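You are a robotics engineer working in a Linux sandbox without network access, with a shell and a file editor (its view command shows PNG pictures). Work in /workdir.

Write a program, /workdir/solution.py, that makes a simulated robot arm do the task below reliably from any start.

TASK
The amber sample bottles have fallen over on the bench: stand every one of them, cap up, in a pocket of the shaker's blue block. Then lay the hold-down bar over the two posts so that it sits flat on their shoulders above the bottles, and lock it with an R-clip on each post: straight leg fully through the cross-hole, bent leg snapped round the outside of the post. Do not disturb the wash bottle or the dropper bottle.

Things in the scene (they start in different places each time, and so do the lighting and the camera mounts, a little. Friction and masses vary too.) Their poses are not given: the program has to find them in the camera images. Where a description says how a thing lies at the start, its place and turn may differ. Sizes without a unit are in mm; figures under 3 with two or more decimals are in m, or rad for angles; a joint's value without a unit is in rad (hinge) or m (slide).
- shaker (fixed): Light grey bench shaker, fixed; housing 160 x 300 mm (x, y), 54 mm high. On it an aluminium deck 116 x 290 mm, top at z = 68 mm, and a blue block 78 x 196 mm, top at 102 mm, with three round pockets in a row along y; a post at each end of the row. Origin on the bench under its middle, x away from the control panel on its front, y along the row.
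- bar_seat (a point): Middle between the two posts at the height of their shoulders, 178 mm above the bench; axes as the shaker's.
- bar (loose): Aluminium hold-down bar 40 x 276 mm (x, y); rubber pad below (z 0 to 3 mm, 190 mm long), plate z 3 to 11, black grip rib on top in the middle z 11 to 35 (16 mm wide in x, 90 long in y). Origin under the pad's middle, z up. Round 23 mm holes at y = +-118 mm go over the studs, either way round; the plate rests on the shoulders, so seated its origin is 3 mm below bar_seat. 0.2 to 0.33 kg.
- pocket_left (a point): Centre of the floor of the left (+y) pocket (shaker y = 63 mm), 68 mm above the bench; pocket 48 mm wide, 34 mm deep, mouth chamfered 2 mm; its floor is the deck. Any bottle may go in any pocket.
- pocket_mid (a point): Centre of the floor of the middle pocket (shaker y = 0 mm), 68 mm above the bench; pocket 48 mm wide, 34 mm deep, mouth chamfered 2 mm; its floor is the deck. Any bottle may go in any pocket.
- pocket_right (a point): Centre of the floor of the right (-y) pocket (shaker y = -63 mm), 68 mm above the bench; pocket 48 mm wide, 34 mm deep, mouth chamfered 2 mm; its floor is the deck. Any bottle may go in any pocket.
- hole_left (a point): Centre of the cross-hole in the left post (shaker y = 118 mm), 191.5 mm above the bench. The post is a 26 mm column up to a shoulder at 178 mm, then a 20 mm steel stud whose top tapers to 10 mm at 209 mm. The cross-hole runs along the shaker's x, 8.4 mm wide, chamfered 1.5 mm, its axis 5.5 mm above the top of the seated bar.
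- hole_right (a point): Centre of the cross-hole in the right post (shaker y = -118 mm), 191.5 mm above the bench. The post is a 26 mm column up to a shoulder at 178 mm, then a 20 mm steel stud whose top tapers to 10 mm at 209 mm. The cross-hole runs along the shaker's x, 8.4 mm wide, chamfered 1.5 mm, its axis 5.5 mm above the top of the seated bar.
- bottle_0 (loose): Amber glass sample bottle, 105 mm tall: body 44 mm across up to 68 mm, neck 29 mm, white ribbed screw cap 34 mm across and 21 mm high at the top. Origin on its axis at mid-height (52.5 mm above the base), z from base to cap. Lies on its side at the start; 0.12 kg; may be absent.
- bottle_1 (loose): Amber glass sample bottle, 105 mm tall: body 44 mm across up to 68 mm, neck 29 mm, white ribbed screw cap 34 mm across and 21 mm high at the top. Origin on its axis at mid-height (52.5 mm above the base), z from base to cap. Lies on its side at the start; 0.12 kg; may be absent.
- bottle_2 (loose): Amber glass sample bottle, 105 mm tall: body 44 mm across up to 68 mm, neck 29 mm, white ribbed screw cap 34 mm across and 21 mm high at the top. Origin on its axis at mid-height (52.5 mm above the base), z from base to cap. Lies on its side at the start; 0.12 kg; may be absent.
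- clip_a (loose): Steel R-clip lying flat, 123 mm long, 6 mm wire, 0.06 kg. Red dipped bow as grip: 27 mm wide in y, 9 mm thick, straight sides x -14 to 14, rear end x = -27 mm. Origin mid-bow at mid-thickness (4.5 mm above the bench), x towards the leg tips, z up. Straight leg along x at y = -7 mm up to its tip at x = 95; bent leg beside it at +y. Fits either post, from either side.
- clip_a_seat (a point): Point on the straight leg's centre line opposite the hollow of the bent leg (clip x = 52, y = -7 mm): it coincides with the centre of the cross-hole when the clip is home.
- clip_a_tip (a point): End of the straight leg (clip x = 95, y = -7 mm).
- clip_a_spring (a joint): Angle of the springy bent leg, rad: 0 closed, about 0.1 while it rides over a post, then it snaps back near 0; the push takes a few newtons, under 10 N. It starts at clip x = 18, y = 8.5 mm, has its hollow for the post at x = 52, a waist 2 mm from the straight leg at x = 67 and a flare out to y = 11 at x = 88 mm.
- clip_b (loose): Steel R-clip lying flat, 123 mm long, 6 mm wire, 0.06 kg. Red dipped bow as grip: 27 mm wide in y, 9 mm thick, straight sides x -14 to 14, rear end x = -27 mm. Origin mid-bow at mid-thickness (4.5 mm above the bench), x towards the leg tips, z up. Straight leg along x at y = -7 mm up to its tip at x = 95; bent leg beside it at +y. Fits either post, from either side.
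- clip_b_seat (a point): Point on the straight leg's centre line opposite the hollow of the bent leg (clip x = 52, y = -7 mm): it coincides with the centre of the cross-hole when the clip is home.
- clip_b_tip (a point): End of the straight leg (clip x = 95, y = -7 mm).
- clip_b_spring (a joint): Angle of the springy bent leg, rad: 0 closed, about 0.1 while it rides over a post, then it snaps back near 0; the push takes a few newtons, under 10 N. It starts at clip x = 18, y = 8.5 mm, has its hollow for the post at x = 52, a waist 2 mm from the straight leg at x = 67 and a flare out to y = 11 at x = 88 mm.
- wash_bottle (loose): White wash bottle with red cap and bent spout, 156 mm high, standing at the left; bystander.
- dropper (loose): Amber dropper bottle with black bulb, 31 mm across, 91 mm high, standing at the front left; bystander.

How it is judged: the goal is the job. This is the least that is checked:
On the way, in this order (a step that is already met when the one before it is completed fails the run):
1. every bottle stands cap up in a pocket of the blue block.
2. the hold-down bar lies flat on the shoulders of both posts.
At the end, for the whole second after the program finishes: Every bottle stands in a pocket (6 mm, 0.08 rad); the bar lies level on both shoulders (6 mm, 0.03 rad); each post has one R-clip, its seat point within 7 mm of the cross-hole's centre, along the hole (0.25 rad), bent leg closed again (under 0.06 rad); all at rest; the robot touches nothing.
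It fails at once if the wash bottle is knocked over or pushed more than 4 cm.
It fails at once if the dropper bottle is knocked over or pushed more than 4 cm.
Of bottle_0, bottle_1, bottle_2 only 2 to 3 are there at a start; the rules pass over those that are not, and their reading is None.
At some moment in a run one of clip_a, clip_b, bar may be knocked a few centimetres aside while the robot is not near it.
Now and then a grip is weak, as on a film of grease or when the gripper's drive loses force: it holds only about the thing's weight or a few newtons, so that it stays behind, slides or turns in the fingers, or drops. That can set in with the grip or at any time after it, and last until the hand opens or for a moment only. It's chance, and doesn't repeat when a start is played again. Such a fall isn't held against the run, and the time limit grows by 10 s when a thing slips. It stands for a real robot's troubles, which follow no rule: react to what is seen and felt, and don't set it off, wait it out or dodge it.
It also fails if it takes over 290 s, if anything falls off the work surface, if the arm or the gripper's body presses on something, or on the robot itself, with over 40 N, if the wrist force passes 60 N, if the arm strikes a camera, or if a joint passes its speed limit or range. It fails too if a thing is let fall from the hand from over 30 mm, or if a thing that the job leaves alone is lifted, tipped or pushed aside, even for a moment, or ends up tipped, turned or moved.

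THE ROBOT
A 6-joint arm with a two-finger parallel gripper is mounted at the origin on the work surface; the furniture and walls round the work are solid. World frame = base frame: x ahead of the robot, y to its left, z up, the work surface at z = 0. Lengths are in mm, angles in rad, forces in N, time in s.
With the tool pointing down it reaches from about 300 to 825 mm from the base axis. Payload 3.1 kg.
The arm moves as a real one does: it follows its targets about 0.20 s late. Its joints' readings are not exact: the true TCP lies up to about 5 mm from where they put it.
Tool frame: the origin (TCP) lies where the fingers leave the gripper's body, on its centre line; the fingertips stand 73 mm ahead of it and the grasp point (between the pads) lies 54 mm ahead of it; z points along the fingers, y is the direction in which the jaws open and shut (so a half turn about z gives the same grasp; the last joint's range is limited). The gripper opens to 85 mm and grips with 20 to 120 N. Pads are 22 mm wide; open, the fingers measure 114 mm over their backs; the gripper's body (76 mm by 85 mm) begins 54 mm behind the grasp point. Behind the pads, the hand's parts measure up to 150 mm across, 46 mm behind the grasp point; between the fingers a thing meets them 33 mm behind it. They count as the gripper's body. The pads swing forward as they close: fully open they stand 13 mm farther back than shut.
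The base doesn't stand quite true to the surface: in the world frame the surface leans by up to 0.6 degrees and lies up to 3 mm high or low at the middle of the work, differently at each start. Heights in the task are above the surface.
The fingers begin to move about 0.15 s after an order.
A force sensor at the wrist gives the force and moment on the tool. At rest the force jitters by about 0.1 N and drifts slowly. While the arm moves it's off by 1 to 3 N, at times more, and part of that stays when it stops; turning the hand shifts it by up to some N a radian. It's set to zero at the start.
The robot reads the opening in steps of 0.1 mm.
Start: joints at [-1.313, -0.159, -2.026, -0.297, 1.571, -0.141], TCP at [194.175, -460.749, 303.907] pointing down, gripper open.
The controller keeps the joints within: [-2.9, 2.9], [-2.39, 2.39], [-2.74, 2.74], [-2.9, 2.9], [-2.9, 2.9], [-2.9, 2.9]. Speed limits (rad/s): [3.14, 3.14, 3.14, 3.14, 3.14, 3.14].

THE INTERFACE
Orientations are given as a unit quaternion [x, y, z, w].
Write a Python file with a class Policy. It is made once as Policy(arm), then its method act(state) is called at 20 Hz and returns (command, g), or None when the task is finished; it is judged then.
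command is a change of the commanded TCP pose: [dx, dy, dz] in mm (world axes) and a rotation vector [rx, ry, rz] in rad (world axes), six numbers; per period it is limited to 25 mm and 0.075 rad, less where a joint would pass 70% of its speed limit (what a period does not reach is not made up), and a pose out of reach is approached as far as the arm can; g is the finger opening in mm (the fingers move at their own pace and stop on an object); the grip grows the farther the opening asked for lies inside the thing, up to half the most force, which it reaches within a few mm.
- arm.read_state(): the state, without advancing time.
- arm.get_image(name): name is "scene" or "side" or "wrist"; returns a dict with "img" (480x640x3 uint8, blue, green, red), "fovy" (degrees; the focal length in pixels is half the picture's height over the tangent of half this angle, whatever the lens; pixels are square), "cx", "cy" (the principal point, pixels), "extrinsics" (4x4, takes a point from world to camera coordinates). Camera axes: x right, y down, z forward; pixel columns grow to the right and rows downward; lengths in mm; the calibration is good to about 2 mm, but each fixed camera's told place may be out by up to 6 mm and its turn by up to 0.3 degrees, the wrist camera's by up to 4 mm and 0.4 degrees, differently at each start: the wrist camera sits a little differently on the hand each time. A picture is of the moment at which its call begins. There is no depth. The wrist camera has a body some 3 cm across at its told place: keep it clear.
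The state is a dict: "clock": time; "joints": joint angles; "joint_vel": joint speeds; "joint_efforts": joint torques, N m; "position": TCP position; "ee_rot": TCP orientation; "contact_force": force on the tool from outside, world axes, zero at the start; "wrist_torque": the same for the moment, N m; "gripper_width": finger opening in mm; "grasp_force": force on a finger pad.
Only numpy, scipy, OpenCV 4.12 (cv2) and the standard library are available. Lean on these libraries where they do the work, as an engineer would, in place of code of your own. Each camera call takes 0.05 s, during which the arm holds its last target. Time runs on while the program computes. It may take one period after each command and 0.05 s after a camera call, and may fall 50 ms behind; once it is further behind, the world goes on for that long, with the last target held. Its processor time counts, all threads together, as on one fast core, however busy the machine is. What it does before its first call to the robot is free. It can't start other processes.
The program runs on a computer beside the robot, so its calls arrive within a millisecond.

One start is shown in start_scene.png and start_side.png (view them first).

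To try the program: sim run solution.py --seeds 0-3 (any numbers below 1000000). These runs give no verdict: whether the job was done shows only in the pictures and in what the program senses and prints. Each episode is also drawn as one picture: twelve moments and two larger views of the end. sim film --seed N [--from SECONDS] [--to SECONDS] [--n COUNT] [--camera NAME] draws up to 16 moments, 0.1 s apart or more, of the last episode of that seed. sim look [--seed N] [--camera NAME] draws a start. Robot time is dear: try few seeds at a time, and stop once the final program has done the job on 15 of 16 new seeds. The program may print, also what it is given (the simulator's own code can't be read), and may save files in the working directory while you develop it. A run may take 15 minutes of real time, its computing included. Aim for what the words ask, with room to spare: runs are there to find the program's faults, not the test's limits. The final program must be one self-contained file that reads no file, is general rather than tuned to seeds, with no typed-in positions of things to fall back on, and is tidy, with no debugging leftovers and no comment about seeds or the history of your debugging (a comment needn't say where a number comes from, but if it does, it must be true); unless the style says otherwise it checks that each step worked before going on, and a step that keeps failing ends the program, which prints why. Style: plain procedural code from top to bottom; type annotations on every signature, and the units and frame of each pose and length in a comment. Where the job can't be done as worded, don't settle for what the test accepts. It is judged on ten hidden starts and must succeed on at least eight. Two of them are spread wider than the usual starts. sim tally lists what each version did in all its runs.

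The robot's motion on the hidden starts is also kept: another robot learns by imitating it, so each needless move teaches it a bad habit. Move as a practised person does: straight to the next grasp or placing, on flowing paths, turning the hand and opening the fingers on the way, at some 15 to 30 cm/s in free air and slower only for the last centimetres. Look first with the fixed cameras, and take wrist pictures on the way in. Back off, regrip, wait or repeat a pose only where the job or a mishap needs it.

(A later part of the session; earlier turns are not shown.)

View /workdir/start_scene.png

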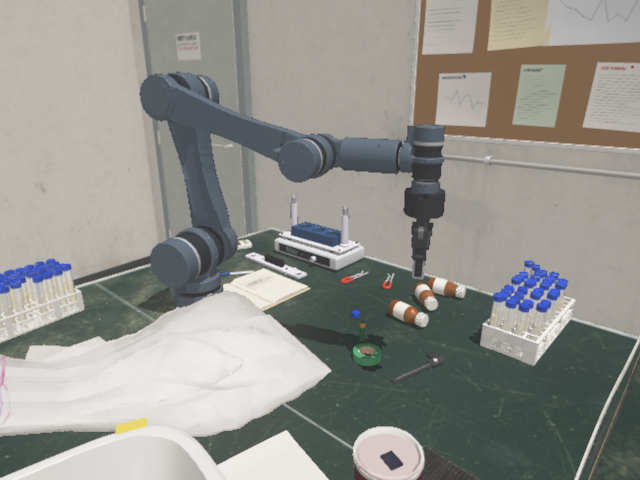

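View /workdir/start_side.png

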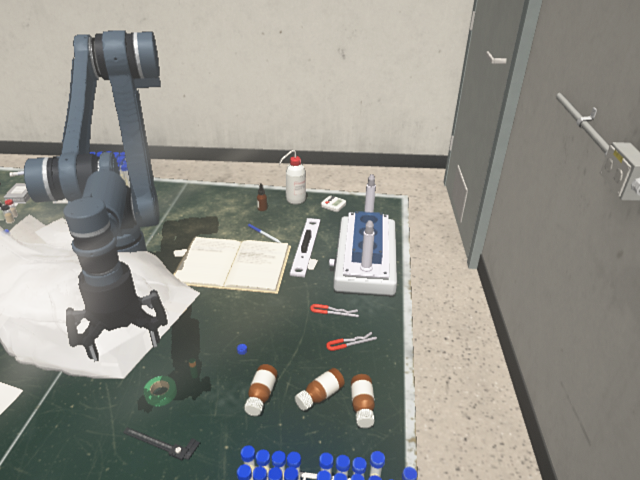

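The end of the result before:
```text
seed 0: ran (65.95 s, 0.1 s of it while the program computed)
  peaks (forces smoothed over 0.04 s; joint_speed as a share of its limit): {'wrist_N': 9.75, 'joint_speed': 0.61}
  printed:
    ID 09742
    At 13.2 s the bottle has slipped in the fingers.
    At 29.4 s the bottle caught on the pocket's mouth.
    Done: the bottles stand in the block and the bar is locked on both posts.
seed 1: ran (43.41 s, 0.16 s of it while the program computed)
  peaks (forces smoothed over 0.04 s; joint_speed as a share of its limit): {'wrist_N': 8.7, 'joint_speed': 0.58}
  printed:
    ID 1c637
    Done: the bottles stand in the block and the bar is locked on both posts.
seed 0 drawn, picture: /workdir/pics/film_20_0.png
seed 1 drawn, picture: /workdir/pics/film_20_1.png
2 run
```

```bash
cd /workdir; python3 rep.py 09742 fi 11 31 | grep -v find_held_b| cut -c1-150; python3 rep.py 09742 s 12.6 13.3; python3 rep.py 09742 s 28.3 29.5; python3 rep.py 09742 c; python3 rep.py 1c637 c
```

View /workdir/a.png

View /workdir/pics/film_20_1.png

```text
11.35 v8 bottle pick_up/stand_bottle/fetch_and q=0.78 [ 411.5 -238.5   21.6  -71.5   90.    12.2] d [ 0.4  0.8 -1.   0.  -0.   1.8]
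11.55 v9 bottle pick_up/stand_bottle/fetch_and q=0.78 [ 411.9 -238.8   21.7  -60.2   90.    23.7] d [-0.1  0.4  0.4  0.   0.   0.2]
13.15 v10 bottle OVERLAP held q=0.22 [-40.1  -1.6  93.3   0.1 -28.4 179.6] d [ 38.9   1.7   9.2  -0.  -21.7  -0.4]
15.50 v12 bottle pick_up/stand_bottle/fetch_and q=0.81 [ 642.1 -214.    21.4  -90.3   90.     7.7] d [ 0.6  1.7 -1.   0.  -0.   1.4]
15.70 v13 bottle pick_up/stand_bottle/fetch_and q=0.81 [ 642.  -214.2   21.3  -90.2   90.     7.8] d [ 0.1 -0.   0.2 -0.   0.  -0. ]
17.35 v14 bottle OVERLAP held q=0.91 [-71.3   0.3  70.4   0.1 -49.8 179.7] d [ 1.2  0.  -0.3  0.  -0.2 -0.2]
19.15 v15 bottle OVERLAP held q=0.90 [-71.8   0.1  69.8   0.1 -50.3 179.8] d [-0.8  0.2 -0.  -0.   0.4  0.1]
19.15 v15 shaker measure_shaker/look/stand_bott q=0.97 [606.6 119.3  -0.5  -6.9   0.1   0.2] d [ 0.8  0.3 -0.  -0.   0.   0. ]
19.80 v16 bottle OVERLAP held q=0.90 [-72.3   0.1  69.6   0.1 -50.8 179.9] d [-0.5  0.  -0.3 -0.   0.5  0.1]
19.80 v16 shaker measure_shaker/look/stand_bott q=0.90 [606.2 119.2  -0.4  -6.8   0.1   0.2] d [-0.4 -0.1  0.1  0.   0.   0. ]
21.85 v17 bottle stands_in/stand_bottle/fetch_a q=0.57 [606.8 119.1  67.8  -6.8   0.1   0.5] d [ 0.4  0.2  0.2 -0.   0.   0.3]
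24.15 v18 bottle pick_up/stand_bottle/fetch_and q=0.74 [ 411.8 -255.3   21.2  -81.4   89.9    2.4] d [ 0.8 -1.  -1.6  0.  -0.1  0.3]
24.35 v19 bottle pick_up/stand_bottle/fetch_and q=0.80 [ 412.2 -255.7   21.6  -81.    89.9    3. ] d [-0.3  0.4  0.4  0.   0.   0.1]
25.95 v20 bottle OVERLAP held q=0.74 [ -79.5   -0.3   61.1    0.1  -57.5 -179.8] d [ 0.6  0.5 -0.8 -0.   0.4  0.2]
27.65 v21 bottle OVERLAP held q=0.96 [ -79.8   -0.4   61.4    0.1  -57.5 -179.9] d [ 0.1  0.1 -0.4  0.   0.  -0. ]
27.65 v21 shaker measure_shaker/look/stand_bott q=0.95 [607.1 120.1  -0.4  -6.8   0.1   0.2] d [ 0.8  0.9 -0.  -0.  -0.   0. ]
28.30 v22 bottle OVERLAP held q=0.96 [ -80.3   -0.3   61.5    0.1  -57.6 -180. ] d [-0.2 -0.2 -0.4  0.   0.2 -0. ]
28.30 v22 shaker measure_shaker/look/stand_bott q=0.00 [607.1 120.1  -0.4  -6.8   0.1   0.2] d [ 0.  0.  0. -0.  0. -0.]
12.60 [ 422.6 -338.    28.5] [-0.   0.3 -0.4] F [ 2.1 -1.2  3.8] w38.7 g0 take_hold:915 close_on:687
12.65 [ 422.6 -338.    28.5] [-0.1  0.3 -0.4] F [ 1.8 -1.6  6.3] w32.0 g61 take_hold:915 close_on:687
12.70 [ 422.7 -338.1   28.6] [-0.1  0.4  1.3] F [ 1.5 -1.9  6.1] w31.8 g60 stand_bottle:1057 lift:955
12.75 [ 422.6 -338.1   28.6] [-0.1  0.4  6.2] F [ 1.7 -1.3  5.8] w31.8 g60 stand_bottle:1057 lift:955
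12.80 [ 422.7 -338.1   28.6] [-0.1  0.4 13.7] F [ 1.6 -1.3  5.8] w31.8 g60 stand_bottle:1057 lift:955
12.85 [ 422.6 -338.1   28.5] [-0.1  0.4 23.2] F [ 2.1 -2.   4.9] w31.8 g60 stand_bottle:1057 lift:955
12.90 [ 422.2 -337.5   28.6] [ 0.3 -0.2 34. ] F [ 2.9 -2.7  3.3] w32.2 g49 stand_bottle:1057 lift:955
12.95 [ 420.5 -335.2   29.8] [ 2.1 -2.5 44.4] F [ 1.7 -1.9  1.8] w33.3 g17 stand_bottle:1057 lift:955
13.00 [ 419.4 -333.6   34.2] [ 3.2 -3.4 52. ] F [ 1.6 -1.   1.4] w33.3 g15 stand_bottle:1059 run_until:626
13.05 [ 419.6 -333.9   42. ] [ 3.3 -1.4 56.1] F [ 1.8 -1.5  2.3] w33.3 g15 stand_bottle:1059 run_until:626
13.10 [ 420.1 -334.6   51.5] [ 3.4  2.3 57.6] F [ 2.2 -0.8  2.4] w33.3 g13 stand_bottle:1059 run_until:626
13.15 [ 420.4 -335.    61.8] [ 3.1  2.6 47. ] F [ 2.5 -1.8  2.6] w33.3 g11 put_back:973 feel_way:679
13.25 [ 421.3 -334.8   83.4] [ 2.2  2.5 25.4] F [ 1.8 -1.4  4.5] w26.3 g0 recover:1277 let_go:698
13.30 [ 422.  -334.2   91.7] [ 1.5  1.9 17.1] F [ 2.5 -1.5  4.3] w26.0 g0 recover:1277 let_go:698
28.30 [557.6  57.8 223.6] [33.5  1.2 -3.5] F [-2.8 -1.6 -5.2] w31.8 g60 glide:632 run_until:626
28.40 [573.2  60.8 223. ] [18.1 -1.7 -5.9] F [-2.1 -2.2 -5. ] w31.8 g60 glide:632 run_until:626
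28.45 [578.5  61.7 222.7] [12.8 -2.6 -8.2] F [-2.7 -2.3 -5.2] w31.8 g60 glide:632 run_until:626
28.50 [582.5  62.2 222.1] [ 8.8 -3.1 -8. ] F [-2.7 -2.2 -5. ] w31.8 g60 glide:632 run_until:626
28.55 [585.4  62.  220.6] [ 5.9 -2.9 -6.5] F [-2.5 -2.3 -5.3] w31.8 g60 stand_bottle:1069 catch_up:656
28.60 [587.4  61.8 218.3] [ 3.9 -2.6 -4.6] F [-2.1 -2.3 -6.1] w31.8 g60 stand_bottle:1070 feel_way:679
28.65 [588.7  61.6 216.1] [ 2.5 -2.5 -3.7] F [-2.1 -2.1 -5.5] w31.8 g60 stand_bottle:1070 feel_way:679
28.70 [589.7  61.5 214.5] [ 1.6 -2.3 -4. ] F [-2.3 -2.2 -5.2] w31.8 g60 stand_bottle:1070 feel_way:679
28.75 [590.2  61.3 213.5] [ 1.  -2.2 -5.5] F [-2.7 -2.3 -5.5] w31.8 g60 stand_bottle:1070 feel_way:679
28.80 [590.6  61.2 213. ] [ 0.7 -2.  -8. ] F [-2.5 -2.3 -5. ] w31.8 g60 stand_bottle:1070 feel_way:679
28.85 [590.8  61.1 212. ] [  0.5  -1.9 -10.4] F [-2.5 -2.4 -5.2] w31.8 g60 stand_bottle:1070 feel_way:679
28.90 [590.9  61.  210.4] [  0.3  -1.8 -12.6] F [-2.5 -2.4 -5.1] w31.8 g60 stand_bottle:1070 feel_way:679
28.95 [591.   61.  208.4] [  0.2  -1.8 -14.4] F [-2.4 -1.8 -5. ] w31.8 g60 stand_bottle:1070 feel_way:679
29.00 [591.1  60.9 205.8] [  0.1  -1.7 -15.9] F [-1.9 -2.3 -4.7] w31.8 g60 stand_bottle:1070 feel_way:679
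29.05 [591.1  60.9 202.9] [  0.1  -1.6 -16.9] F [-2.3 -2.  -5. ] w31.8 g60 stand_bottle:1070 feel_way:679
29.10 [591.3  60.5 201.4] [-0.1 -1.3 -0. ] F [-2.8 -2.4  2. ] w31.8 g60 stand_bottle:1070 feel_way:673
29.15 [591.6  60.  200.9] [-0.3 -0.8  2.1] F [-2.7 -1.8  8. ] w31.8 g61 glide:632 run_until:626
29.20 [591.6  60.3 195.5] [-0.3 -1.1 11.6] F [ -0.   -5.4 -11.8] w31.8 g60 glide:632 run_until:626
29.25 [592.1  59.9 197. ] [-0.8 -0.8 15.3] F [-1.4 -3.2 -2.8] w31.8 g60 glide:632 run_until:626
29.30 [592.1  59.9 197.5] [-0.8 -0.8 20. ] F [-2.4 -1.2 -6.7] w31.8 g60 glide:632 run_until:626
29.35 [592.1  59.6 199.6] [-0.9 -0.5 21.5] F [-2.5 -2.1 -5.6] w31.8 g60 glide:632 run_until:626
29.40 [592.1  59.5 203.7] [-0.9 -0.4 18.4] F [-2.9 -2.4 -5.4] w31.8 g60 glide:632 run_until:626
29.45 [592.1  59.4 208.2] [-0.8 -0.3 15.7] F [-2.4 -2.2 -5.4] w31.8 g60 travel:906 cut_corner:647
29.50 [592.   59.4 212.7] [-0.7 -0.3 16. ] F [-2.8 -1.5 -5. ] w31.8 g60 travel:906 cut_corner:647
21.5-21.6 room 9 at 21.6 ['stand_bottle:1075', 'glide:632', 'run_until:626']
21.9-21.9 room 8 at 21.9 ['stand_bottle:1040', 'pick_up:928', 'travel:907', 'run_until:626']
24.7-25.9 room 2 at 24.9 ['stand_bottle:1040', 'pick_up:948', 'take_hold:913', 'feel_way:679']
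29.1-29.6 room -16 at 29.2 ['stand_bottle:1072', 'glide:632', 'run_until:626']
30.3-30.4 room 4 at 30.4 ['recover:1272', 'put_back:971', 'travel:907', 'run_until:626']
33.8-34.8 room 4 at 34.7 ['stand_bottle:1040', 'pick_up:944', 'glide:632', 'run_until:626']
35.1-36.5 room 2 at 35.3 ['stand_bottle:1040', 'pick_up:948', 'take_hold:913', 'feel_way:679']
40.7-40.9 room 8 at 40.8 ['stand_bottle:1075', 'glide:632', 'run_until:626']
41.0-41.0 room 9 at 41.0 ['lay_bar:1103', 'pick_up:928', 'travel:907', 'run_until:626']
47.8-47.8 room 8 at 47.8 ['lock_post:1167', 'pick_up:928', 'travel:907', 'run_until:626']
53.2-53.6 room 3 at 53.6 ['lock_post:1196', 'glide:632', 'run_until:626']
61.3-61.8 room 2 at 61.8 ['lock_post:1196', 'glide:632', 'run_until:626']
8.8-8.8 room 9 at 8.8 ['stand_bottle:1075', 'glide:632', 'run_until:626']
18.1-18.3 room 8 at 18.2 ['stand_bottle:1075', 'glide:632', 'run_until:626']
25.0-25.0 room 8 at 25.0 ['lock_post:1167', 'pick_up:928', 'travel:907', 'run_until:626']
31.0-31.4 room 2 at 31.4 ['lock_post:1196', 'glide:632', 'run_until:626']
38.8-39.3 room 2 at 39.1 ['lock_post:1196', 'glide:632', 'run_until:626']
```

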